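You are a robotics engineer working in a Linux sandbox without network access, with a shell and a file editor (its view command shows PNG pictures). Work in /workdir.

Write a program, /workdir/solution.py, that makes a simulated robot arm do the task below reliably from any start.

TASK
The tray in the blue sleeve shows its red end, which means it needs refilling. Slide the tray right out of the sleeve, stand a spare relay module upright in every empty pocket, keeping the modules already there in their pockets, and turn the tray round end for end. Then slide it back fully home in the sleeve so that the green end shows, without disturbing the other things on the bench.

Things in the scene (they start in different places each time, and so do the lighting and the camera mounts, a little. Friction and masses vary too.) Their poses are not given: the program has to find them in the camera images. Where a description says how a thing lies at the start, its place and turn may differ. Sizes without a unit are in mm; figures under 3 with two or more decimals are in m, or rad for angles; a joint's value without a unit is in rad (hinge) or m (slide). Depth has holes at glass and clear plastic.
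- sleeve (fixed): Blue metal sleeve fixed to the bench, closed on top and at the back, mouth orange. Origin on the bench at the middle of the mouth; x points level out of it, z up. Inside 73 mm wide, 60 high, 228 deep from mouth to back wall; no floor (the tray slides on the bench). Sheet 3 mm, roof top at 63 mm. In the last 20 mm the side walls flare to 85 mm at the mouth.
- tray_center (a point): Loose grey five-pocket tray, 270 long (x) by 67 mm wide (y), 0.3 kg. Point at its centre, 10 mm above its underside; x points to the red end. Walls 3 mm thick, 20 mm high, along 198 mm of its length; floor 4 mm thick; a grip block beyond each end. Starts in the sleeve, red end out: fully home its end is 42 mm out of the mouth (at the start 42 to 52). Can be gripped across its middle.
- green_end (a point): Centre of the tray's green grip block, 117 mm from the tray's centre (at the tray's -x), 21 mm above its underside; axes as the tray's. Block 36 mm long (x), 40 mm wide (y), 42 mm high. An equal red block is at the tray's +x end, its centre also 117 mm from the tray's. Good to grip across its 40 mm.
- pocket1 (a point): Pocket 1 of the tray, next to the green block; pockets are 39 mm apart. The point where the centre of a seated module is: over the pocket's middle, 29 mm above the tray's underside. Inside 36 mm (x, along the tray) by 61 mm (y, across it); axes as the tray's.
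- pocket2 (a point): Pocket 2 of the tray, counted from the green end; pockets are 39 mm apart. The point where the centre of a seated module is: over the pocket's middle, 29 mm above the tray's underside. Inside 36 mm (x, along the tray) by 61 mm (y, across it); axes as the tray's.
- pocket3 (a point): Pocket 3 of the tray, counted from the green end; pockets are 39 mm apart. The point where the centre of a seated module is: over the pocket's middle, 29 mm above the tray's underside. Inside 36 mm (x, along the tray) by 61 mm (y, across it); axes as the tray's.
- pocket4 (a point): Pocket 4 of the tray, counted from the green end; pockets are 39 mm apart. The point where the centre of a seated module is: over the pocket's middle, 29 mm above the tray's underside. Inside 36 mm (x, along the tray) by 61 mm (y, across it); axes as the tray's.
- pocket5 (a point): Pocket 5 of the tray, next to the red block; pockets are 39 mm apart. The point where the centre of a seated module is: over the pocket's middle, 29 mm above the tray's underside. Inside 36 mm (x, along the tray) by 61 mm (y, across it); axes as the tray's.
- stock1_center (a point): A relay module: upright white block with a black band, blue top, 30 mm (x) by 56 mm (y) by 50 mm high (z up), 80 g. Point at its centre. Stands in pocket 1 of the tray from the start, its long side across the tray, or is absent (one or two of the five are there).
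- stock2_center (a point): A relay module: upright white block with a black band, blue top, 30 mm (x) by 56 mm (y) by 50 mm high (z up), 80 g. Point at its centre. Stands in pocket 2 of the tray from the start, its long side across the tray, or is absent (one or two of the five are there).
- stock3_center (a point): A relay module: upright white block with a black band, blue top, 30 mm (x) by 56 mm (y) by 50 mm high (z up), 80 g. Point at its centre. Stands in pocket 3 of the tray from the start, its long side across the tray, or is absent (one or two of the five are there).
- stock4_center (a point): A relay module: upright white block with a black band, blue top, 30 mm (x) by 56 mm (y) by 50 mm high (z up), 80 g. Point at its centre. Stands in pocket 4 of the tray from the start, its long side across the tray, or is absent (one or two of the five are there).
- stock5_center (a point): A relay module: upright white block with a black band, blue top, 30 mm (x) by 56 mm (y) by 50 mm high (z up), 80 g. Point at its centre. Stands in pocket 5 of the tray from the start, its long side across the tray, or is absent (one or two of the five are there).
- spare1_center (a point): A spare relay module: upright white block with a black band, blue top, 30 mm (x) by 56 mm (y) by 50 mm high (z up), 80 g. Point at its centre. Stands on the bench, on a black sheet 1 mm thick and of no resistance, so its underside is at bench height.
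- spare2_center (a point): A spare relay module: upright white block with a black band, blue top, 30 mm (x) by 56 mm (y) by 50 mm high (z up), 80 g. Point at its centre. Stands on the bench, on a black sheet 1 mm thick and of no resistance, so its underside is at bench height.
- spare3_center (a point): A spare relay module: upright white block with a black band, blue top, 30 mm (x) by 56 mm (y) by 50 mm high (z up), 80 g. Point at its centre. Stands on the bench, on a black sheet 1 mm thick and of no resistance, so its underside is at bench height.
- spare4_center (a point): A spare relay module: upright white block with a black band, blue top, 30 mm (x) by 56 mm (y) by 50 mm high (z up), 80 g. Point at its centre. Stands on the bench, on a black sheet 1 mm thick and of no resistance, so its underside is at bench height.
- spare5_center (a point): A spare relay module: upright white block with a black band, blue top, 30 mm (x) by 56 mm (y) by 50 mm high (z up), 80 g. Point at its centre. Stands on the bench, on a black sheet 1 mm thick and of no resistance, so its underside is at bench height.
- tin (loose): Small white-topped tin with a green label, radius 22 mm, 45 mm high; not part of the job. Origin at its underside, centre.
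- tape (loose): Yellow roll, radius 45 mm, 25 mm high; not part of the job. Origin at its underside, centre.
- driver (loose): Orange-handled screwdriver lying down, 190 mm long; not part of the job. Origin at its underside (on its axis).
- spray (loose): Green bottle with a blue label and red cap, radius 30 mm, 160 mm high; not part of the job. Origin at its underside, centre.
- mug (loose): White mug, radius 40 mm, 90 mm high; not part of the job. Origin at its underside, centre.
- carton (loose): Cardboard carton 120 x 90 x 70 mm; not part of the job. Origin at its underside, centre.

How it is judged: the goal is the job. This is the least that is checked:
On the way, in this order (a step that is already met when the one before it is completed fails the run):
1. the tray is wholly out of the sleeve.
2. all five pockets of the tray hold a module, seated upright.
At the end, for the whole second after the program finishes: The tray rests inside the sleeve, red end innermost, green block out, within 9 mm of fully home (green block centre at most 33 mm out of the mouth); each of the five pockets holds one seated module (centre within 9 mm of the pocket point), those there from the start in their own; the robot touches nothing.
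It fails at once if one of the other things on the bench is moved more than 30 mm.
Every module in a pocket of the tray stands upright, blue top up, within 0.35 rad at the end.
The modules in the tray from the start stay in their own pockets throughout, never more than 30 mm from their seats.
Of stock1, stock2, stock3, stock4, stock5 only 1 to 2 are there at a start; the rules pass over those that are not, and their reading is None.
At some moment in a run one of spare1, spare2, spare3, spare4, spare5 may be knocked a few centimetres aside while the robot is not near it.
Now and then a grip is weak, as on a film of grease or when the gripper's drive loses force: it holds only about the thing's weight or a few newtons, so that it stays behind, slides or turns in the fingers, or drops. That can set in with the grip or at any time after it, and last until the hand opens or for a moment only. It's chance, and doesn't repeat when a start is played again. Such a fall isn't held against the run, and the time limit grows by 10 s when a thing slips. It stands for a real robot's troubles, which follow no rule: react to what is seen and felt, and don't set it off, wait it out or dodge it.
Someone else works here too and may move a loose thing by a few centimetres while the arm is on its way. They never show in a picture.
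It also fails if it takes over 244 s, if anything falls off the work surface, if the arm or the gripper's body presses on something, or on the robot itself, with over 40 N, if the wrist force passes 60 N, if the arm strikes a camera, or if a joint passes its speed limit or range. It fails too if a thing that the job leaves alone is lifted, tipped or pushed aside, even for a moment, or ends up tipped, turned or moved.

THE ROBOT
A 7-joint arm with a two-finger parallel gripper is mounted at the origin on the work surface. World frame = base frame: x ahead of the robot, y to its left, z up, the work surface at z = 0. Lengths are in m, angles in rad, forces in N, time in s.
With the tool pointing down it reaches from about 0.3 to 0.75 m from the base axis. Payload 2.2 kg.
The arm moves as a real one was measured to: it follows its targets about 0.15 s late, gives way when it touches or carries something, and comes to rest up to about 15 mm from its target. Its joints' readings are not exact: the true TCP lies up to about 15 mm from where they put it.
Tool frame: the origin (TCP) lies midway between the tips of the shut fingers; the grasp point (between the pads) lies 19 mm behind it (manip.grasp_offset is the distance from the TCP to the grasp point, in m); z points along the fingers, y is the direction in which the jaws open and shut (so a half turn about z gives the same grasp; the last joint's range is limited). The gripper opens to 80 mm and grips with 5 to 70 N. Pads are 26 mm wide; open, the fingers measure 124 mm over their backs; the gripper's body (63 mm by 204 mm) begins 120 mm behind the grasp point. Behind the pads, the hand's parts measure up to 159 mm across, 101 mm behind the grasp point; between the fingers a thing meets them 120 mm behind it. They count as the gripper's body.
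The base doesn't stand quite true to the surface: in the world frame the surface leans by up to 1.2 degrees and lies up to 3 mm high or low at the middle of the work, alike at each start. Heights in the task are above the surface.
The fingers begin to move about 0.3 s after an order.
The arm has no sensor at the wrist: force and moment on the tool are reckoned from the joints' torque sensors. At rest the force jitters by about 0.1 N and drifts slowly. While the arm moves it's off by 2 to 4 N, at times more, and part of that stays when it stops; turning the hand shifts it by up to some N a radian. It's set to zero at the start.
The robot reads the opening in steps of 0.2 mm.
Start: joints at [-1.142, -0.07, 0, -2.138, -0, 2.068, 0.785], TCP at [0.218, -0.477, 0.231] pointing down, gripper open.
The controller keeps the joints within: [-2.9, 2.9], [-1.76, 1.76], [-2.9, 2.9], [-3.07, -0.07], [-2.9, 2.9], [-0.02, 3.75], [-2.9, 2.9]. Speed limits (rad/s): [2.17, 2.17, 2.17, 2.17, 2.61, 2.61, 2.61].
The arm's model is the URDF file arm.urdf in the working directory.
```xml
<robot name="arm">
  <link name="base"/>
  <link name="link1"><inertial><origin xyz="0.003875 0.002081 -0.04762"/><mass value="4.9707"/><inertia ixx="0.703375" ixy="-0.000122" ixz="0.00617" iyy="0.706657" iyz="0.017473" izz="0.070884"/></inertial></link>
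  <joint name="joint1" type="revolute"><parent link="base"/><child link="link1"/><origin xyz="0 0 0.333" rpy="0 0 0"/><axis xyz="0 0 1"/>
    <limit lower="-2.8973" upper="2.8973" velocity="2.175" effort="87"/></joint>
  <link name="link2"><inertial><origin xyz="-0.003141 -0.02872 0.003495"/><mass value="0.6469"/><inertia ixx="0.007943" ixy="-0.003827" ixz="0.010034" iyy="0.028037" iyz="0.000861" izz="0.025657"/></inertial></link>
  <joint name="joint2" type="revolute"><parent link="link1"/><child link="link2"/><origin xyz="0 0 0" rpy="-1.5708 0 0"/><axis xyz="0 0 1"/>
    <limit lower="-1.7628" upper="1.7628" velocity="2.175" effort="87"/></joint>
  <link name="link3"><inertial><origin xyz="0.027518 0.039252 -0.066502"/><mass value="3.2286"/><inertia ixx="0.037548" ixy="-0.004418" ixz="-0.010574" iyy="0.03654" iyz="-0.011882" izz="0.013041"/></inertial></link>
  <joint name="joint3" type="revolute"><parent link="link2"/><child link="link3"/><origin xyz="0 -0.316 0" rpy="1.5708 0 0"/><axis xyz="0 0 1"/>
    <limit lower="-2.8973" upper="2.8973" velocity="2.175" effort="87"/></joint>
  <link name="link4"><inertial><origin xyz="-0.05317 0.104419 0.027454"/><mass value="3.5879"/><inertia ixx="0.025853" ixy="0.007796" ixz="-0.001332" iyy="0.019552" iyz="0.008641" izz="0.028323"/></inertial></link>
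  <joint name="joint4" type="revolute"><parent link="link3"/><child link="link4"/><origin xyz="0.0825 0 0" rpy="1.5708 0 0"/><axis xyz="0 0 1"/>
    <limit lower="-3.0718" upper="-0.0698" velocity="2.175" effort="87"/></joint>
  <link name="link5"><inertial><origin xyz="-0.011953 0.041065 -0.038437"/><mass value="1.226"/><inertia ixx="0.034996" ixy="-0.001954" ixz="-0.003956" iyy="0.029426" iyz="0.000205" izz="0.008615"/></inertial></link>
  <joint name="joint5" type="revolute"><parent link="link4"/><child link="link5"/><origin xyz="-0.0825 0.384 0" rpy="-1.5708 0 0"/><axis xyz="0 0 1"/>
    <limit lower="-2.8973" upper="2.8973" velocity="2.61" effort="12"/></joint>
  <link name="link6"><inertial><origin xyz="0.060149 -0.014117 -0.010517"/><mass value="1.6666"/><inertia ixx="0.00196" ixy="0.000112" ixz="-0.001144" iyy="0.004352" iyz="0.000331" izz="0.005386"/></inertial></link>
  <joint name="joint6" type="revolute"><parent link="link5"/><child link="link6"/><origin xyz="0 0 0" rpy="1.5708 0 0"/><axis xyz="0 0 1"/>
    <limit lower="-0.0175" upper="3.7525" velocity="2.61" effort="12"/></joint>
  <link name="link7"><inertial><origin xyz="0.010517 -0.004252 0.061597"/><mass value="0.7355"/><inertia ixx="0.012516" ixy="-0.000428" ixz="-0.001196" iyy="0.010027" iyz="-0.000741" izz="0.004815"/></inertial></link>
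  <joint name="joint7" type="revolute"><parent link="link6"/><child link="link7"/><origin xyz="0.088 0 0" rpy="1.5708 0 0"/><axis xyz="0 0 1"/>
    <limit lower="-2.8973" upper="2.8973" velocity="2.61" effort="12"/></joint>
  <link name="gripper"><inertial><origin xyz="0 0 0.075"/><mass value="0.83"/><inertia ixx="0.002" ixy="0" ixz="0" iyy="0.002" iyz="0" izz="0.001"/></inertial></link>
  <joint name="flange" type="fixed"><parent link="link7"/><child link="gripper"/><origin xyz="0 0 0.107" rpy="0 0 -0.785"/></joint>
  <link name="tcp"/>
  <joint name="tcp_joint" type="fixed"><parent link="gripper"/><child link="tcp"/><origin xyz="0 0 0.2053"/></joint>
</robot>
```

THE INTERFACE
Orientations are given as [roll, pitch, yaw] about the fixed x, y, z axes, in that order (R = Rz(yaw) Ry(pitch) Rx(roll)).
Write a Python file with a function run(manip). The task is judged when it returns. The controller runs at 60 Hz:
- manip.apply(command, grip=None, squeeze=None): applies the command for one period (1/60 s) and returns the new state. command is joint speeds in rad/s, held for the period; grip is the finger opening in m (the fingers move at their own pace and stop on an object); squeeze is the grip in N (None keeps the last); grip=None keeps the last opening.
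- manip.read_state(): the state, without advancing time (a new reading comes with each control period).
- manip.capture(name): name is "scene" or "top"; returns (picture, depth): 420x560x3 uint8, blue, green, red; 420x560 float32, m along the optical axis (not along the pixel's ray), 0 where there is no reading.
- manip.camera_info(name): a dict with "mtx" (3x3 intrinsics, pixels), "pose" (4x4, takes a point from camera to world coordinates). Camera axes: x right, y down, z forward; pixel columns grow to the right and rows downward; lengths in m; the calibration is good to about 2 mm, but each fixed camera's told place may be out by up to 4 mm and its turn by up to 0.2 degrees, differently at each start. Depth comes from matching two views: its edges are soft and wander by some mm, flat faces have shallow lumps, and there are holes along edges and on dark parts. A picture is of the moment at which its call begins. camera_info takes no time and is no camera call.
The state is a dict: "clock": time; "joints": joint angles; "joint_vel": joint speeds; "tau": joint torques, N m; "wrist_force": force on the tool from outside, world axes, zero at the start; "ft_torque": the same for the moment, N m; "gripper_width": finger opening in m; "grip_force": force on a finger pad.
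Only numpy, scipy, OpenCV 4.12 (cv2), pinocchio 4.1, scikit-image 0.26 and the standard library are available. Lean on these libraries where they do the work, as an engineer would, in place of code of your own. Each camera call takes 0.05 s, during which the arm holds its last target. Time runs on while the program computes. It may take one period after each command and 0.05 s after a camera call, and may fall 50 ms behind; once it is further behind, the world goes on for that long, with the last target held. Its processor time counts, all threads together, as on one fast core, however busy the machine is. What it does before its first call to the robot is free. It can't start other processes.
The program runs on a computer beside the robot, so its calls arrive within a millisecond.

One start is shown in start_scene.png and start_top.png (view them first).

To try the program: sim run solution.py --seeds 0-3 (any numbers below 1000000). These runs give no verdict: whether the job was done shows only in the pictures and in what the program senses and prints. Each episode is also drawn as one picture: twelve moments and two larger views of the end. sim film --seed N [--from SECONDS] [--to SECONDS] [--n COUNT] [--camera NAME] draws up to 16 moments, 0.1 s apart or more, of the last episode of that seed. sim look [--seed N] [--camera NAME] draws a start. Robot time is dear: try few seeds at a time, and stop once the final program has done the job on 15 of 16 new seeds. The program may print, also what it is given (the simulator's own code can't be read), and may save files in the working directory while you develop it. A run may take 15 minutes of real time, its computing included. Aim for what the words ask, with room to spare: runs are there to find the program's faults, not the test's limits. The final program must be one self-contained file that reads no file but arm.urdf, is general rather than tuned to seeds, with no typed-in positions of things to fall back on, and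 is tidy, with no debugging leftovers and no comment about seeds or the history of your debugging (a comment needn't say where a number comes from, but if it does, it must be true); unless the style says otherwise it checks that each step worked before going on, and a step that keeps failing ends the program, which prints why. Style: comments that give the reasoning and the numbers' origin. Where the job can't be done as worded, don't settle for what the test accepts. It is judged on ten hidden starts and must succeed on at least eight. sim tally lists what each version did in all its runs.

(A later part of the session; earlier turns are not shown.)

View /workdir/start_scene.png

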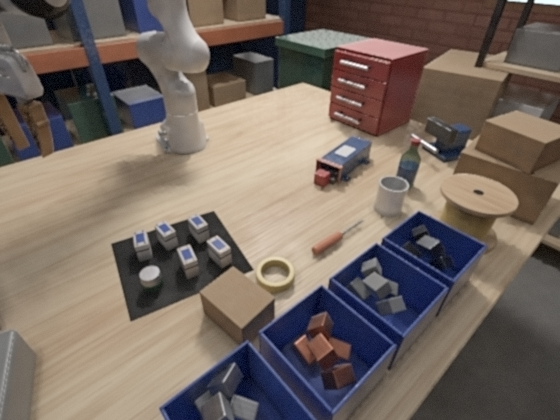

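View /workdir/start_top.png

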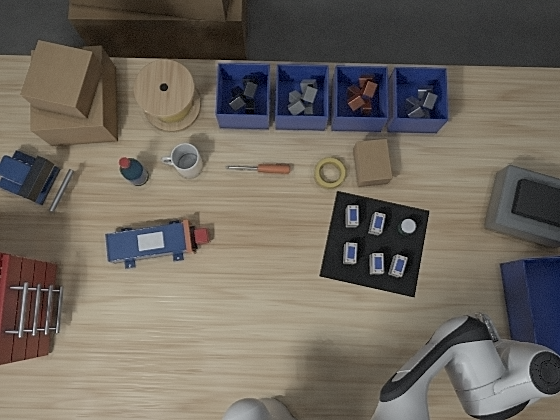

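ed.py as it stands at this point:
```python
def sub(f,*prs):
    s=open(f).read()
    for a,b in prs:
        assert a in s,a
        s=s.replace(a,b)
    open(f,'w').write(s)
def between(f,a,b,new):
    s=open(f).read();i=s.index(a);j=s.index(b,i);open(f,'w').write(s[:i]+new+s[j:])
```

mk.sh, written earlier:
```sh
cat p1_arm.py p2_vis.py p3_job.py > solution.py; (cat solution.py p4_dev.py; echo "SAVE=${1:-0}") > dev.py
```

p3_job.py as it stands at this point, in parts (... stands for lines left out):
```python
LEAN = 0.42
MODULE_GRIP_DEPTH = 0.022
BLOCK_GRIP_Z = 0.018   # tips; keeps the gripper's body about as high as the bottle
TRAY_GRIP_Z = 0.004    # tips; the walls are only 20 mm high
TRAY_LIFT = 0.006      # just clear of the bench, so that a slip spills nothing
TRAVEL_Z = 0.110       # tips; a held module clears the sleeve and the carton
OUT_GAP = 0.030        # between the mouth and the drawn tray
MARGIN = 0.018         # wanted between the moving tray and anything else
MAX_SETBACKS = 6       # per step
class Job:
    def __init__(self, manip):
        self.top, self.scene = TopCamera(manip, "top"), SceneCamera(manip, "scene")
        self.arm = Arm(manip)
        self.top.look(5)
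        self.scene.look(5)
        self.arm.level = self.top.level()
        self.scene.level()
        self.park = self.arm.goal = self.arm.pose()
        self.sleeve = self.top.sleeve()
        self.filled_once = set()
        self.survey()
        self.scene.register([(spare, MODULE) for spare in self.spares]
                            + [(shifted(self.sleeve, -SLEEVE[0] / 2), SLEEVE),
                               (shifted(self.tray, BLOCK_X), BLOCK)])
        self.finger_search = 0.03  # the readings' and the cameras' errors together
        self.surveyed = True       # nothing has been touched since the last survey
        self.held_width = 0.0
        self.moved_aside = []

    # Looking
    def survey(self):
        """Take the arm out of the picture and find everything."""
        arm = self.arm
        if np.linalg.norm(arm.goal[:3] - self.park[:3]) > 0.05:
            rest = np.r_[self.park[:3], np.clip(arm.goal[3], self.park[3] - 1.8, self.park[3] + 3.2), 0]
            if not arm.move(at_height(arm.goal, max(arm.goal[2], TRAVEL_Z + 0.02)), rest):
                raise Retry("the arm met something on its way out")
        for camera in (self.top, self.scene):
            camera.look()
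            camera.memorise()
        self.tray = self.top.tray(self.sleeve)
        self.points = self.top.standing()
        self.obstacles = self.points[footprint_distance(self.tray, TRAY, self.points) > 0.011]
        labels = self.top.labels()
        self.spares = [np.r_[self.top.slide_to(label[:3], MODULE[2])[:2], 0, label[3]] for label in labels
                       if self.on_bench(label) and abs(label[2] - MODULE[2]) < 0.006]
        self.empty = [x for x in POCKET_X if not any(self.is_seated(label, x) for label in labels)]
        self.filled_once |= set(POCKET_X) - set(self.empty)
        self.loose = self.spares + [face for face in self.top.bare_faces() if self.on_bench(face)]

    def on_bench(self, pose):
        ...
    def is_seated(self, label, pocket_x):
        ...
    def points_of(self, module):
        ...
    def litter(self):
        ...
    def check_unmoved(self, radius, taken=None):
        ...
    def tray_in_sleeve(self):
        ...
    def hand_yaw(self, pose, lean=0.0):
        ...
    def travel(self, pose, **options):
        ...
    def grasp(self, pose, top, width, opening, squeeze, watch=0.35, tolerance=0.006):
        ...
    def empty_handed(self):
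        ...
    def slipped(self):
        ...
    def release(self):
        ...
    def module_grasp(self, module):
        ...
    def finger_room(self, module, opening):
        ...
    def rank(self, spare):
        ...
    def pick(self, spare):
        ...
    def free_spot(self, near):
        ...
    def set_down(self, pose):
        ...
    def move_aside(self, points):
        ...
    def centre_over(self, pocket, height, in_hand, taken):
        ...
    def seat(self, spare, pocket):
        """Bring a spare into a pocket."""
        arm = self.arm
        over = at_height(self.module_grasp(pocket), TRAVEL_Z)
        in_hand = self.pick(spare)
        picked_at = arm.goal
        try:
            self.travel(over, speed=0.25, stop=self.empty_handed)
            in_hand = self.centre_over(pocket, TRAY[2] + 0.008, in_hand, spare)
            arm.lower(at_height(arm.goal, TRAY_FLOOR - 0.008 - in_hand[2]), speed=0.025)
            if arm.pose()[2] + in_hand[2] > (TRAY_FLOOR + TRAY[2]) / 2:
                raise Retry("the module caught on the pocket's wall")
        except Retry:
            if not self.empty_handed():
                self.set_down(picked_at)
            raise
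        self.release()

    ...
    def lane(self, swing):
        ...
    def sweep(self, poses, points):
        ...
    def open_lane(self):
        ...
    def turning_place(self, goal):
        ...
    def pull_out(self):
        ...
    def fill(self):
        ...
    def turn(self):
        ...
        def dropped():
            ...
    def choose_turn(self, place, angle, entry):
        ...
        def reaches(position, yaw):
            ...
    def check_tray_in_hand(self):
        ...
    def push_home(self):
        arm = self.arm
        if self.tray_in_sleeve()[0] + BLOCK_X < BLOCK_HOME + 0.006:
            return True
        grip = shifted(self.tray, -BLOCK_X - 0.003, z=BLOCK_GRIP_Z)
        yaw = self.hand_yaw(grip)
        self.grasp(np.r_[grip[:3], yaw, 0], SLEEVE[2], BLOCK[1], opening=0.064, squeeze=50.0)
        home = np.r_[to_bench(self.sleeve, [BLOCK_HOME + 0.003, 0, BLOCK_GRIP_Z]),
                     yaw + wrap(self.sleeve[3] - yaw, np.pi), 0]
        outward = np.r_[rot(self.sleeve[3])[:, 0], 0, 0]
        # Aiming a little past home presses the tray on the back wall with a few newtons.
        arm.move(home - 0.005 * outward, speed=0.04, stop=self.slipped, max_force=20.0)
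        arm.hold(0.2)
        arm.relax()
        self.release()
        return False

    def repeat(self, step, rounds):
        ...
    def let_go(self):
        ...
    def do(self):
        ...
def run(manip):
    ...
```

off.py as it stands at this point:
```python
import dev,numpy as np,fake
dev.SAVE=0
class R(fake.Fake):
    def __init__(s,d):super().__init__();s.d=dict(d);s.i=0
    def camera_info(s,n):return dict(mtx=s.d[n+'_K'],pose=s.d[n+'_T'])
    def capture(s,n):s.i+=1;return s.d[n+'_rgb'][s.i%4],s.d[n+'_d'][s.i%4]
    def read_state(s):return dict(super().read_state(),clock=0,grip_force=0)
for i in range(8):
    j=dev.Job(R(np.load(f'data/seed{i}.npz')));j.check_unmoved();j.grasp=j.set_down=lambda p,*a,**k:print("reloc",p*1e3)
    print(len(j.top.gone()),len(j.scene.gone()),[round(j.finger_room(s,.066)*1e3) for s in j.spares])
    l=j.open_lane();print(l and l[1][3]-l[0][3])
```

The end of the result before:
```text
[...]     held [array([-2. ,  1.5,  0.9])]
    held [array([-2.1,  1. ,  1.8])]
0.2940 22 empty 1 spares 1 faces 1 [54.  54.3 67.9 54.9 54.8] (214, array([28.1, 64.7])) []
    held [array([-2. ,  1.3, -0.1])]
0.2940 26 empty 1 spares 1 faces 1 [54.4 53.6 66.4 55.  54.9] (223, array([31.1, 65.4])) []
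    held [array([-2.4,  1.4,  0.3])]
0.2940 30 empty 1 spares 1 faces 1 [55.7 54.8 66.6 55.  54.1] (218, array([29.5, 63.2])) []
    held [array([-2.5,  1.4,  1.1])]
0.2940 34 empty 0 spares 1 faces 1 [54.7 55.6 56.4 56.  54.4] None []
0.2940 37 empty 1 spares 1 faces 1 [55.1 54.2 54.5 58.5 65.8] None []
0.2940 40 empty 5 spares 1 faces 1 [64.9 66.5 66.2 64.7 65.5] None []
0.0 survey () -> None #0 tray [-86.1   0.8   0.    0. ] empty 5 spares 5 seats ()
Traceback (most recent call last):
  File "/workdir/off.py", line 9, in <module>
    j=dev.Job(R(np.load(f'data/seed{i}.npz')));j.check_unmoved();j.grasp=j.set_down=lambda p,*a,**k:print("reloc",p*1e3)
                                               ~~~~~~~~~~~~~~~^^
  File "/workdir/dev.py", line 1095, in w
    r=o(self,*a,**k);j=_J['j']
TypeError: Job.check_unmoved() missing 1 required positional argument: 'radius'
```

```bash
cd /workdir; python3 - <<'E'
from ed import *
sub('p3_job.py',('''        self.loose = self.spares + [face for face in self.top.bare_faces() if self.on_bench(face)]
''','''        # Shape alone could take another thing for a module, so it is trusted only while one is missing.
        counted = len(self.spares) + len(self.filled_once)
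        self.module_count = max(self.module_count, counted)
        toppled = self.top.bare_faces() if counted < self.module_count else []
        self.loose = self.spares + [face for face in toppled
                                    if self.on_bench(face) and to_local(self.sleeve, face[:3])[0] > 0]
'''),("        self.filled_once = set()\n","        self.filled_once = set()   # pockets in which a seated module has been seen\n        self.module_count = 0\n"))
E
sh mk.sh 1; sed -i 's/check_unmoved()/check_unmoved(1)/' off.py; python3 off.py | grep -v survey; rm data/r_*; (cat dev.py p5_inj.py; echo "SALT=0;INJ={30:[None,None,(2.4,4.2)],50:[(2.5,4),None,(2.5,4)],60:[(3,6)]}") > inj.py; sim run inj.py --seeds 4-7 | grep -v "finger_off\|release\|pick \|centre_over"
```

```text
0 0 [20, 25, 38, 36, 33]
0.0
0 0 [34, 39, 31, 29, 14]
0.0
0 0 [27, 20, 36, 35, 50]
0.0
0 0 [32, 35, 29, 46, 32]
reloc [ 492.2 -194.7   25.3 1646.4    0. ]
reloc [ 280.  -250.    25.3 1646.4    0. ]
0.0 move_aside  -> None 
None
0 0 [20, 29, 36, 27, 49]
0.0
0 0 [30, 41, 33, 33, 36]
0.0
0 0 [35, 0, 36, 28, 28]
0.0
0 0 [24, 29, 27, 37, 44]
0.0
seed 4: ran (146.4 s, 1.03 s of it while the program computed)
  peaks (forces smoothed over 0.04 s; joint_speed as a share of its limit): {'wrist_N': 13.91, 'joint_speed': 0.67}
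  printed:
    0.0 survey () -> None #1 tray [-87.8  -1.1   0.    0. ] empty 5 spares 5 seats ()
       INJECT at 10.9
    11.2   grip force fell 23.305928711397996 38.4
    11.5   move stopped, short by [ 0.2 -1.7 -0.1  0.1  0.4] [6.5 4.4 0.5] 42.0 0.0014783258666284382
    12 s, pull_out: the tray slipped or stuck; looking again
    14.8 survey () -> None #4 tray [164.   -1.3   0.  -18.2] empty 3 spares 5 seats ([1.2 1.8 0.4] [-0.3  0.9  0.1])
    21.0   grip force fell 16.600745916366577 54.8
    21 s, fill: the grip feels weak; looking again
    24.4 survey () -> None #7 tray [164.   -1.4   0.  -17.6] empty 3 spares 5 seats ([1.2 1.8 0.8] [-0.4  0.9  1.1])
    35.9   move stopped, short by [ 1.4 -0.3  9.5  0.   1.8] [ 6.6  4.3 -0.2] 54.1 29.989512031897902
    39.6 survey () -> None #12 tray [164.   -1.2   0.  -19.3] empty 2 spares 4 seats ([0.2 0.6 0.3] [1.2 1.6 0.3] [-0.4  0.9 -0.1])
       INJECT at 48.1
    48.4   grip force fell 8.842490762472153 55.4
    49.6   move stopped, short by [-148.1  246.2   57.8 -200.9    0.3] [ 9.2  1.6 -0.2] 1.5 0.0
    50 s, fill: the hand met something or lost its load on the way; looking again
    53.0 survey () -> None #16 tray [163.9  -1.2   0.  -18.7] empty 2 spares 3 seats ([0.4 0.7 1.1] [1.2 1.6 0.9] [-0.2  0.9 -0.2])
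    62.8   move stopped, short by [ 1.8  0.7 44.  -0.5 -2.4] [7.  2.6 1.5] 54.7 27.214737629983574
    63.5 move_aside  -> None 
    66.4 survey () -> None #19 tray [163.9  -1.2   0.  -18.7] empty 2 spares 3 seats ([0.3 0.8 0.4] [1.3 1.6 0.9] [-0.3  0.9  0. ])
    78.4   move stopped, short by [ 1.7 -0.1  9.2  0.6  2.1] [ 7.9  5.3 -0.7] 54.1 29.970643250271678
    82.0 survey () -> None #24 tray [163.9  -1.2   0.  -18.9] empty 1 spares 2 seats ([0.3 0.7 0.9] [-0.9  1.1  0.1] [ 1.3  1.6 -0.2] [-0.3  0.9  0.1])
    94.7   move stopped, short by [ 1.3 -0.5  7.4  0.7  2.8] [ 7.4  3.5 -0.7] 54.1 29.97633439488709
    98.1 survey () -> None #29 tray [163.9  -1.2   0.  -18.9] empty 0 spares 1 seats ([0.2 0.7 0.5] [-0.9  1.1  0.3] [1.3 1.6 0.7] [-0.2  1.  -1.2] [-0.3  0.8  0.6])
    98.1 choose_turn  -> (1358.7 -3122.7) 
       INJECT at 107.9
    108.3   grip force fell 25.14586642384529 64.6
    108.5   move stopped, short by [  2.5  -0.5   3.1 933.1  -5.5] [ 0.9  0.9 -1.5] 69.0 0.8062167905154638
    108 s, turn: the tray slipped or met something; looking again
    112.1 survey () -> None #32 tray [  162.8    -0.3     0.  -2126.6] empty 0 spares 1 seats ([-0.2 -0.1 -1.2] [-1.2  0.1  1.3] [ 1.7 -0.8 -0.1] [ 2.  -2.6 -0.2] [ 2.2 -2.3  1.4])
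    112.1 choose_turn  -> (2392.6 -1015.0) 
    130.4 survey () -> None #35 tray [   49.      0.8     0.  -3138.1] empty 1 spares 1 seats ([ 1.1 -0.6  0.7] [-0.2 -0.6  1.5] [ 2.9 -1.7  0.4] [ 3.5 -3.5  0.2])
    138.7   grip force fell 29.343199599534273 38.1
    144.8 survey () -> None #38 tray [  -91.2    -0.2     0.  -3141.6] empty 5 spares 1 seats ()
    Done: the tray is full and home, green end out.
seed 5: ran (111.65 s, 0.48 s of it while the program computed)
  peaks (forces smoothed over 0.04 s; joint_speed as a share of its limit): {'wrist_N': 11.6, 'joint_speed': 0.67}; upsets: ['spare5 knocked at 54.9 s']
  printed:
    0.0 survey () -> None #1 tray [-91.8  -1.8   0.    0. ] empty 5 spares 5 seats ()
       INJECT at 11.5
    14.9 survey () -> None #4 tray [164.1   0.5   0.  -19.6] empty 3 spares 5 seats ([-1.6  1.3 -0.1] [-0.4  1.5  0.9])
    27.3   move stopped, short by [ 1.3  0.   9.4 -0.3  1.1] [ 1.  -4.6  0.2] 54.1 29.997263657860458
    31.4 survey () -> None #9 tray [164.1   0.5   0.  -19.5] empty 2 spares 4 seats ([-1.7  1.3 -0.7] [-0.6  1.6 -0.1] [-0.3  1.1  1. ])
    43.5   move stopped, short by [ 1.2 -0.   8.7  0.3  1. ] [ 0.9 -3.7 -0.2] 54.4 29.985628947615623
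    47.4 survey () -> None #14 tray [164.    0.5   0.  -20.1] empty 1 spares 3 seats ([-1.7  1.4 -0.7] [-0.5  1.7 -0.4] [-0.2  1.1  1. ] [-0.1  1.1  0.5])
       INJECT at 56.1
    56.5   grip force fell 8.57451930642128 55.4
    57.5   move stopped, short by [ 2.7 -1.7 16.7  3.1  7.8] [ 1.3 -4.2  1.8] 14.3 0.0
    57 s, fill: the module caught on its neighbour; looking again
    61.4 survey () -> None #18 tray [164.5   1.    0.  -14.8] empty 0 spares 2 seats ([-2.1  1.3 -0.8] [-0.8  1.3  1.2] [-0.6  0.9  1. ] [-0.5  0.7  1.3] [-0.6  1.3 -2.2])
    61.4 choose_turn  -> (-1686.7 3156.4) 
       INJECT at 74.6
    74.9   grip force fell 26.171755492687225 65.2
    75.2   move stopped, short by [  3.    0.6   4.8 -16.9  -3.1] [-0.9 -6.2 -1.7] 69.0 0.7512361742556095
    75 s, turn: the tray slipped or met something; looking again
    79.0 survey () -> None #21 tray [ 164.4    3.1    0.  3105.6] empty 0 spares 2 seats ([-1.5  0.1 -2.9] [-0.4  0.2  0.5] [-0.3 -0.3  0.5] [ 0.1 -0.6  0.8] [ 1.   0.3 -0.1])
    79.0 choose_turn  -> (1433.7 36.0) 
    95.2 survey () -> None #24 tray [  50.5   -0.9    0.  3134.7] empty 1 spares 2 seats ([-1.3  0.3  1.1] [-0.2  0.3  0.9] [ 0.5 -0.1 -1.7] [2.6 0.  0. ])
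    101.6   grip force fell 27.926173713058233 38.2
    110.0 survey () -> None #27 tray [  -88.5    -1.5     0.  -3141.6] empty 5 spares 2 seats ()
    Done: the tray is full and home, green end out.
seed 6: ran (138.51 s, 0.89 s of it while the program computed)
  peaks (forces smoothed over 0.04 s; joint_speed as a share of its limit): {'wrist_N': 15.86, 'joint_speed': 0.67}; upsets: ['spare1 knocked at 29.5 s']
  printed:
    0.0 survey () -> None #1 tray [-83.6  -0.9   0.    0. ] empty 5 spares 5 seats ()
       INJECT at 11.5
    14.7 survey () -> None #4 tray [164.5   1.    0.  -11.7] empty 3 spares 5 seats ([0.1 0.3 0.4] [-2.   0.1  1.3])
    27.2   move stopped, short by [ 1.1 -0.1  8.8 -0.3  1.5] [-5.7 -7.4  1.7] 54.1 29.972752779722214
    31.3 survey () -> None #9 tray [164.3   1.1   0.  -11.8] empty 2 spares 4 seats ([ 0.1  0.5 -0.3] [-1.4  1.6 -0.6] [-1.9  0.2  0.8])
    43.8   move stopped, short by [ 1.4 -0.1  7.5  0.8  2.1] [-5.8 -5.5  2.1] 54.2 29.987471513450146
    47.6 survey () -> None #14 tray [164.3   1.1   0.  -11.4] empty 1 spares 3 seats ([ 0.1  0.4 -0. ] [-1.4  1.4  0.2] [-1.9  0.2  0.5] [0.7 0.7 0.7])
       INJECT at 56.3
    56.6   grip force fell 7.660207003355026 55.6
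    57.6   move stopped, short by [ 4.2 -0.5 13.2  0.7  2.7] [-8.2 -6.6 10.7] 21.3 14.008288246113807
    57.8   move stopped, short by [ 78.  294.7  25.4 393.9   3.8] [-12.   -4.   13.9] 4.4 25.64922538935207
    58 s, fill: the hand met something or lost its load on the way; looking again
    57.9   grip force fell 17.75867682241369 1.5
    61.5 survey () -> None #18 tray [164.7   1.4   0.   -8.4] empty 1 spares 2 seats ([-0.3  0.2 -0.2] [-1.8  1.3 -0.5] [-2.3 -0.2  1.5] [0.3 0.4 0.6] [1.8 5.2 7. ])
    71.2   move stopped, short by [ 1.  -0.6 38.5  0.3 -0. ] [-5.9 -4.9 -1.1] 59.5 28.166365088545717
    71.8 move_aside  -> None 
    74.5 survey () -> None #21 tray [164.4   1.3   0.   -9.3] empty 1 spares 3 seats ([0.  0.2 0.1] [-1.4  1.3 -0. ] [-2.  -0.1  1.1] [0.6 0.7 0. ])
    86.8   move stopped, short by [ 1.6 -0.2  9.4  1.1  2.7] [-6.6 -6.2  1.8] 54.2 29.98544454574585
    90.5 survey () -> None #26 tray [164.5   1.3   0.   -9.7] empty 0 spares 2 seats ([0.1 0.  1.4] [-1.6  1.3  0.3] [-2.2  0.   0.5] [0.4 0.7 0.2] [0.7 0.8 0. ])
    90.5 choose_turn  -> (1507.1 -3131.9) 
       INJECT at 100.5
    100.9   grip force fell 25.493811070919037 65.2
    101.1   move stopped, short by [  2.4   0.2   4.4 260.   -0.8] [-1.4 -0.4 -1. ] 69.0 0.42784377656062134
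    101 s, turn: the tray slipped or met something; looking again
    105.0 survey () -> None #29 tray [  168.      3.7     0.  -2833. ] empty 0 spares 2 seats ([ 2.  -0.4  1.1] [ 1.2 -0.   0.5] [ 0.9 -3.   0.2] [ 2.2 -3.5  0.8] [ 1.8 -0.5  0.7])
    105.0 choose_turn  -> (1825.4 -308.6) 
    122.3 survey () -> None #32 tray [  50.7   -0.4    0.  3135.1] empty 1 spares 2 seats ([ 2.  -0.5 -0.1] [1.3 0.2 0.3] [ 1.4 -2.8 -1.3] [ 3.1 -2.9  0.7])
    136.9 survey () -> None #35 tray [  -92.8    -0.4     0.  -3141.6] empty 5 spares 2 seats ()
    Done: the tray is full and home, green end out.
seed 7: ran (149.07 s, 0.64 s of it while the program computed)
  peaks (forces smoothed over 0.04 s; joint_speed as a share of its limit): {'wrist_N': 9.64, 'joint_speed': 0.67}; upsets: ['spare3 knocked at 32.7 s']
  printed:
    0.0 survey () -> None #1 tray [-92.3  -0.4   0.    0. ] empty 5 spares 5 seats ()
       INJECT at 10.4
    10.7   grip force fell 22.782098780971864 38.4
    11.0   move stopped, short by [ 7.7 52.7  1.3  1.6  0.3] [-3.9 -1.2 -0.6] 42.0 0.0
    11 s, pull_out: the tray slipped or stuck; looking again
    14.6 survey () -> None #4 tray [103.4  -0.3   0.    3.4] empty 4 spares 5 seats ([-1.1  0.   1.7])
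    25.5 survey () -> None #7 tray [166.   -0.2   0.  -12.3] empty 4 spares 5 seats ([-1.5  0.2 -0.6])
    37.7   move stopped, short by [ 0.9  0.5  7.7 -0.3  0.8] [-3.3 -0.1 -2.4] 54.2 29.922537803649902
    41.9 survey () -> None #12 tray [165.9   0.1   0.  -15.5] empty 3 spares 4 seats ([ 1.2 -1.  -0.9] [-1.5  0.1  0.2])
    54.1   move stopped, short by [ 1.   0.3  8.  -0.1  1.2] [-4.9 -0.7  0.5] 54.2 29.964628256857395
    58.1 survey () -> None #17 tray [165.9   0.1   0.  -15.6] empty 2 spares 3 seats ([ 1.2 -1.  -0.9] [ 1.2  0.1 -1.1] [-1.4  0.1 -0.5])
       INJECT at 66.6
    66.9   grip force fell 15.80363079271088 54.8
    69 s, fill: the module is not where it was gripped; looking again
    73.4 survey () -> None #22 tray [165.9  -0.    0.  -15.4] empty 1 spares 2 seats ([ 1.2 -1.4 -0.8] [ 1.2 -0.3 -1.4] [-0.9  0.9  1.1] [-1.4 -0.2 -0.4])
    86.1   move stopped, short by [ 1.3 -0.   8.8  0.2  2. ] [-4.3  1.4 -1.1] 54.2 29.96135249733925
    89.8 survey () -> None #27 tray [165.9  -0.    0.  -15.1] empty 0 spares 1 seats ([ 1.2 -1.3 -1.2] [ 1.2 -0.4 -0.6] [-0.9  0.9  0.7] [ 0.2 -0.   0. ] [-1.4 -0.2 -0.7])
    89.8 choose_turn  -> (1432.5 -3126.5) 
       INJECT at 100.2
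    100.6   grip force fell 25.574643909931183 65.2
    100.8   move stopped, short by [  2.3   0.1   3.6 259.5  -0.4] [-2.   1.1 -1.7] 69.0 0.4995199289987795
    101 s, turn: the tray slipped or met something; looking again
    104.6 survey () -> None #30 tray [  166.3     1.6     0.  -2832.1] empty 0 spares 1 seats ([ 2.4 -1.5  0.2] [ 2.7 -0.9  0.3] [ 2.2 -1.2  0.9] [ 2.3 -2.3  0.2] [ 0.5  1.  -0.3])
    104.6 choose_turn  -> (1757.1 -309.5) 
    121.9 survey () -> None #33 tray [  50.3    0.8    0.  3111.5] empty 1 spares 1 seats ([ 2.3 -0.4 -0.3] [ 2.4  1.3 -0.4] [ 2.   2.  -0.8] [ 3.3  1.9 -0.4])
       INJECT at 130.7
    131.0   grip force fell 22.112314961850643 38.7
    131.3   move stopped, short by [ -3.8 -28.8  -0.1  -7.1  -0.4] [-5.9 -1.5 -0.8] 42.0 0.5639107525348663
    135.5 survey () -> None #36 tray [  -64.5    -2.4     0.  -3141.6] empty 4 spares 1 seats ([ 2.1 -1.2  0.4])
    147.5 survey () -> None #39 tray [  -94.     -1.6     0.  -3141.6] empty 5 spares 1 seats ()
    Done: the tray is full and home, green end out.
seed 4 drawn, picture: /workdir/pics/film_26_4.png
seed 5 drawn, picture: /workdir/pics/film_26_5.png
seed 6 drawn, picture: /workdir/pics/film_26_6.png
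seed 7 drawn, picture: /workdir/pics/film_26_7.png
4 run
```

```bash
cd /workdir; python3 - <<'E'
from ed import *
sub('p3_job.py',("            if not self.empty_handed():\n","            if abs(arm.width - MODULE[1]) < 0.005:  # still held: put it back, to be gripped afresh\n"),
('''        if self.tray_in_sleeve()[0] + BLOCK_X < BLOCK_HOME + 0.006:
''','''        # Beside the mouth the block is seen up to 5 mm too far out, so touch has a say as well.
        if self.tray_in_sleeve()[0] + BLOCK_X - BLOCK_HOME < (0.0075 if self.felt_back_wall else 0.003):
'''),
('''        arm.move(home - 0.005 * outward, speed=0.04, stop=self.slipped, max_force=20.0)
        arm.hold(0.2)
''','''        beyond = home - 0.007 * outward
        arm.move(beyond, speed=0.04, stop=self.slipped, max_force=20.0)
        arm.hold(0.2)
        self.felt_back_wall = not self.slipped() and (arm.pose() - beyond) @ outward > 0.002
'''),("        self.moved_aside = []\n","        self.moved_aside = []\n        self.felt_back_wall = False\n"))
E
echo "_t(Job,'push_home',lambda j:j.felt_back_wall)" >> p4_dev.py; rm data/r_*; sh mk.sh 1; sim run dev.py --seeds 10-21 > log1.txt; grep -v "finger_off\|release\|pick \|centre_over\|survey\|move stopped\|drawn" log1.txt; grep -B2 Done log1.txt | grep survey; grep finger_off log1.txt | awk '{printf "%s; ", $0}' | sed 's/finger_offset  ->//g; s/  */ /g'
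```

```text
seed 10: ran (119.68 s, 0.58 s of it while the program computed)
  peaks (forces smoothed over 0.04 s; joint_speed as a share of its limit): {'wrist_N': 13.15, 'joint_speed': 0.67}; upsets: ['spare3 knocked at 14.6 s']
  printed:
    80.6 choose_turn  -> (-1739.0 3151.5) 
    114.8 push_home () -> False True
    118.1 push_home () -> True True
    Done: the tray is full and home, green end out.
seed 11: ran (115.4 s, 0.47 s of it while the program computed)
  peaks (forces smoothed over 0.04 s; joint_speed as a share of its limit): {'wrist_N': 14.12, 'joint_speed': 0.66}; upsets: ['spare4 knocked at 29.9 s']
  printed:
    63.6 choose_turn  -> (-1815.8 3172.6) 
    79 s, turn: the tray slipped or caught at the mouth; looking again
    82.8 choose_turn  -> (1363.5 -6.7) 
    110.4 push_home () -> False True
    113.8 push_home () -> True True
    Done: the tray is full and home, green end out.
seed 12: ran (108.7 s, 0.68 s of it while the program computed)
  peaks (forces smoothed over 0.04 s; joint_speed as a share of its limit): {'wrist_N': 12.47, 'joint_speed': 0.67}; upsets: ['spare2 knocked at 13.9 s']
  printed:
    37.8   grip force fell 16.605037450790405 54.8
    38 s, fill: the grip feels weak; looking again
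    71.3 choose_turn  -> (1402.3 -3122.6) 
    104.0 push_home () -> False True
    107.1 push_home () -> True True
    Done: the tray is full and home, green end out.
seed 13: ran (113.56 s, 0.62 s of it while the program computed)
  peaks (forces smoothed over 0.04 s; joint_speed as a share of its limit): {'wrist_N': 12.82, 'joint_speed': 0.67}; upsets: ['spare1 knocked at 44.7 s']
  printed:
    71.4   grip force fell 16.60028100013733 54.8
    76.9 choose_turn  -> (1441.7 -3123.6) 
    108.8 push_home () -> False True
    112.0 push_home () -> True True
    Done: the tray is full and home, green end out.
seed 14: ran (56.08 s, 0.56 s of it while the program computed)
  peaks (forces smoothed over 0.04 s; joint_speed as a share of its limit): {'wrist_N': 1.14, 'joint_speed': 0.46}; upsets: ['spare4 knocked at 44.0 s']
  printed:
    6 s, pull_out: the fingers are not to be seen; looking again
    12 s, pull_out: the fingers are not to be seen; looking again
    18 s, pull_out: the fingers are not to be seen; looking again
    24 s, pull_out: the fingers are not to be seen; looking again
    30 s, pull_out: the fingers are not to be seen; looking again
    36 s, pull_out: the fingers are not to be seen; looking again
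    43 s, pull_out: the fingers are not to be seen; looking again
    49 s, pull_out: the fingers are not to be seen; looking again
    55 s, pull_out: the fingers are not to be seen; looking again
    Stopped: pull_out keeps failing: the fingers are not to be seen
seed 15: ran (127.53 s, 0.67 s of it while the program computed)
  peaks (forces smoothed over 0.04 s; joint_speed as a share of its limit): {'wrist_N': 12.74, 'joint_speed': 0.67}; upsets: ['spare4 knocked at 34.3 s']
  printed:
    8.3   grip force fell 27.916662599891424 38.1
    9 s, pull_out: the tray slipped or stuck; looking again
    89.4 choose_turn  -> (-1783.4 3145.6) 
    122.7 push_home () -> False True
    125.9 push_home () -> True True
    Done: the tray is full and home, green end out.
seed 16: ran (134.32 s, 0.55 s of it while the program computed)
  peaks (forces smoothed over 0.04 s; joint_speed as a share of its limit): {'wrist_N': 13.15, 'joint_speed': 0.67}
  printed:
    22.0   grip force fell 16.609733998775482 54.8
    23 s, fill: the hand met something or lost its load on the way; looking again
    93.6 choose_turn  -> (-1647.2 3145.3) 
    128.7 push_home () -> False True
    132.7 push_home () -> True True
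    Done: the tray is full and home, green end out.
seed 17: ran (193.76 s, 0.88 s of it while the program computed)
  peaks (forces smoothed over 0.04 s; joint_speed as a share of its limit): {'wrist_N': 15.88, 'joint_speed': 0.67}; upsets: ['spare4 knocked at 36.0 s']
  printed:
    8.3   grip force fell 27.885367039125413 38.4
    65.8   grip force fell 16.599104404449463 54.8
    66 s, fill: the grip feels weak; looking again
    85 s, fill: the module is not where it was gripped; looking again
    103 s, fill: the module is not where it was gripped; looking again
    121 s, fill: the module is not where it was gripped; looking again
    139 s, fill: the module is not where it was gripped; looking again
    157 s, fill: the module is not where it was gripped; looking again
    175 s, fill: the module is not where it was gripped; looking again
    192 s, fill: the module is not where it was gripped; looking again
    Stopped: fill keeps failing: the module is not where it was gripped
seed 18: ran (117.36 s, 0.51 s of it while the program computed)
  peaks (forces smoothed over 0.04 s; joint_speed as a share of its limit): {'wrist_N': 11.22, 'joint_speed': 0.67}; upsets: ['spare3 knocked at 7.0 s']
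  printed:
    78.5 choose_turn  -> (-1765.5 3143.4) 
    112.5 push_home () -> False True
    115.8 push_home () -> True True
    Done: the tray is full and home, green end out.
seed 19: ran (119.42 s, 0.51 s of it while the program computed)
  peaks (forces smoothed over 0.04 s; joint_speed as a share of its limit): {'wrist_N': 13.44, 'joint_speed': 0.66}; upsets: ['spare5 knocked at 11.0 s']
  printed:
    80.5 choose_turn  -> (-1792.3 3163.3) 
    114.3 push_home () -> False True
    117.8 push_home () -> True True
    Done: the tray is full and home, green end out.
seed 20: ran (118.92 s, 0.41 s of it while the program computed)
  peaks (forces smoothed over 0.04 s; joint_speed as a share of its limit): {'wrist_N': 14.78, 'joint_speed': 0.66}
  printed:
    81.1 choose_turn  -> (1569.3 -3129.4) 
    113.6 push_home () -> False True
    117.3 push_home () -> True True
    Done: the tray is full and home, green end out.
seed 21: ran (180.56 s, 1.01 s of it while the program computed)
  peaks (forces smoothed over 0.04 s; joint_speed as a share of its limit): {'wrist_N': 20.73, 'joint_speed': 0.67}; upsets: ['spare2 knocked at 40.1 s']
  printed:
    29 s, fill: the module is not where it was gripped; looking again
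    37.7   grip force fell 12.358759492635727 55.1
    38 s, fill: the grip feels weak; looking again
    55 s, fill: the module is not where it was gripped; looking again
    71 s, fill: the module is not where it was gripped; looking again
    80.2   grip force fell 16.597296595573425 54.8
    81 s, fill: the hand met something or lost its load on the way; looking again
    98 s, fill: the module is not where it was gripped; looking again
    114 s, fill: the module is not where it was gripped; looking again
    131 s, fill: the module is not where it was gripped; looking again
    147 s, fill: the module is not where it was gripped; looking again
    163 s, fill: the module is not where it was gripped; looking again
    179 s, fill: the module is not where it was gripped; looking again
    Stopped: fill keeps failing: the module is not where it was gripped
12 run
    118.1 survey () -> None #30 tray [  -92.2    -0.2     0.  -3141.6] empty 5 spares 1 seats ()
    113.8 survey () -> None #29 tray [  -92.3    -1.4     0.  -3141.6] empty 5 spares 2 seats ()
    107.1 survey () -> None #28 tray [  -92.6    -1.5     0.  -3141.6] empty 5 spares 2 seats ()
    112.0 survey () -> None #30 tray [  -90.     -0.3     0.  -3141.6] empty 5 spares 1 seats ()
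    125.9 survey () -> None #34 tray [  -92.1    -1.6     0.  -3141.6] empty 5 spares 1 seats ()
    132.7 survey () -> None #33 tray [  -92.8    -1.3     0.  -3141.6] empty 5 spares 1 seats ()
    115.8 survey () -> None #30 tray [  -93.7    -0.4     0.  -3141.6] empty 5 spares 1 seats ()
    117.8 survey () -> None #30 tray [  -91.8    -1.9     0.  -3141.6] empty 5 spares 1 seats ()
    117.3 survey () -> None #30 tray [  -91.5    -2.5     0.  -3141.6] empty 5 spares 1 seats ()
 5.5 [-7.4 1.5 -2.7] ; 18.6 [ 0.7 6.3 -6.3] ; 35.0 [ 0.9 -0.3 -2.8] ; 51.7 [-0.3 1. -2.1] ; 68.2 [-0.6 -0.2 -1.9] ; 87.3 [-0.9 -0.9 3.5] ; 106.5 [ 0. -0.3 1.4] ; 5.3 [-10.1 1.3 -7. ] ; 18.3 [ 1.1 3.5 -2.5] ; 35.0 [0.6 0.1 0.2] ; 51.8 [ 0. 1. -1.3] ; 69.9 [-0.7 -2.1 1.2] ; 86.5 [ 0.1 -0.7 0.9] ; 102.1 [0.6 0.3 0.5] ; 5.3 [-5.8 5.3 -1.9] ; 18.2 [ 1.7 4.6 -3.3] ; 35.3 [-0.6 -0.4 -3. ] ; 44.9 [-0.2 0.9 -2.3] ; 59.8 [ 0.6 0.3 -0.3] ; 75.0 [ 1.4 -2.7 4.6] ; 95.9 [-0.3 -0.4 1.6] ; 5.4 [-0. 3. -1.4] ; 18.2 [ 1.1 6.7 -3.6] ; 34.7 [-0.7 2.7 -2.4] ; 49.9 [ 0.3 -0.3 -1.4] ; 65.5 [ 0.1 0.5 -1.1] ; 80.5 [-0.4 -2.6 3. ] ; 101.0 [-0. -0.6 1.2] ; 5.6 None ; 11.8 None ; 17.9 None ; 24.1 None ; 30.2 None ; 36.4 None ; 42.5 None ; 48.5 None ; 54.6 None ; 5.3 [-4.7 2.5 -6.4] ; 17.1 [-0.4 0.7 -1.5] ; 30.0 [1.2 2. 0.7] ; 45.9 [-0.1 1.1 -2.1] ; 61.4 [-1.2 -1.6 -2. ] ; 77.5 [0.2 0.9 1.4] ; 95.6 [-0.2 -1.1 2.5] ; 114.2 [ 0.8 -2.2 2.2] ; 5.6 [-8.3 -3.7 -2.6] ; 18.8 [-1.1 5.2 -1.5] ; 30.1 [-0.3 0.8 -0.7] ; 47.8 [-0.4 0.8 -1.3] ; 63.6 [ 0.9 -0.5 0.3] ; 80.9 [-1.7 -2.1 -2.6] ; 100.3 [ 1.9 -0.7 3.2] ; 120.4 [ 0.6 -0.3 1.6] ; 5.3 [-9.5 4. -0.2] ; 18.5 [-2.3 4. -5.7] ; 32.7 [ 0.1 0.6 -1.2] ; 48.0 [ 0.7 1.5 -1.7] ; 63.2 [ 1.5 -0.9 0.1] ; 72.8 [ 0.6 -0.2 0. ] ; 90.7 [ 0.1 -0.2 -0.3] ; 108.8 [ 0.1 -0.2 -0.3] ; 126.8 [ 0.3 0.2 -0.1] ; 144.7 [-0.4 0.2 -0.2] ; 162.5 [-0. 0.1 0.1] ; 180.4 [ 0.5 -0.6 0.6] ; 5.4 [-4.7 1.7 -2. ] ; 18.3 [ 1.2 5.1 -3.3] ; 34.7 [-0.7 0.2 -3.1] ; 50.5 [1. 0.5 1. ] ; 66.3 [-0.4 0.3 -0.9] ; 85.0 [ 0.6 -2.2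 4.1] ; 104.2 [ 0.5 -0.2 1. ] ; 5.4 [-1.9 3.3 -7.6] ; 18.6 [-1.6 6.9 -3.9] ; 35.2 [ 0.7 -0.5 -0.4] ; 52.2 [ 1.7 1.5 -1.2] ; 67.4 [ 0.3 -1. 0.4] ; 87.0 [ 0.2 -1.6 2.6] ; 106.0 [-0.8 -0.4 0.4] ; 5.6 [-3.6 -4.3 -4.8] ; 18.6 [ 2.9 5.9 -1.9] ; 35.3 [-0.8 1. -2.3] ; 51.7 [ 1.4 -0.1 0.9] ; 68.2 [-0.4 0. -1.9] ; 84.9 [ 0.1 -2.7 2.3] ; 105.6 [-0.4 -0.3 0.2] ; 5.4 [0.8 8.4 0.9] ; 18.1 [ 1.8 2.8 -0.8] ; 34.6 [ 0.5 0.2 -0.4] ; 44.3 [0.1 0.3 0.2] ; 60.6 [-0.1 0.2 -0.5] ; 77.0 [0.5 0.1 1.1] ; 87.2 [ 0.6 -0.2 -0. ] ; 103.6 [-0.4 0.3 -0.2] ; 120.0 [ 0.6 -0.1 0.1] ; 136.3 [-0.1 -0.3 -0.2] ; 152.8 [-0.2 -0.2 0. ] ; 168.9 [-0.4 0.1 -0.3] ;
```

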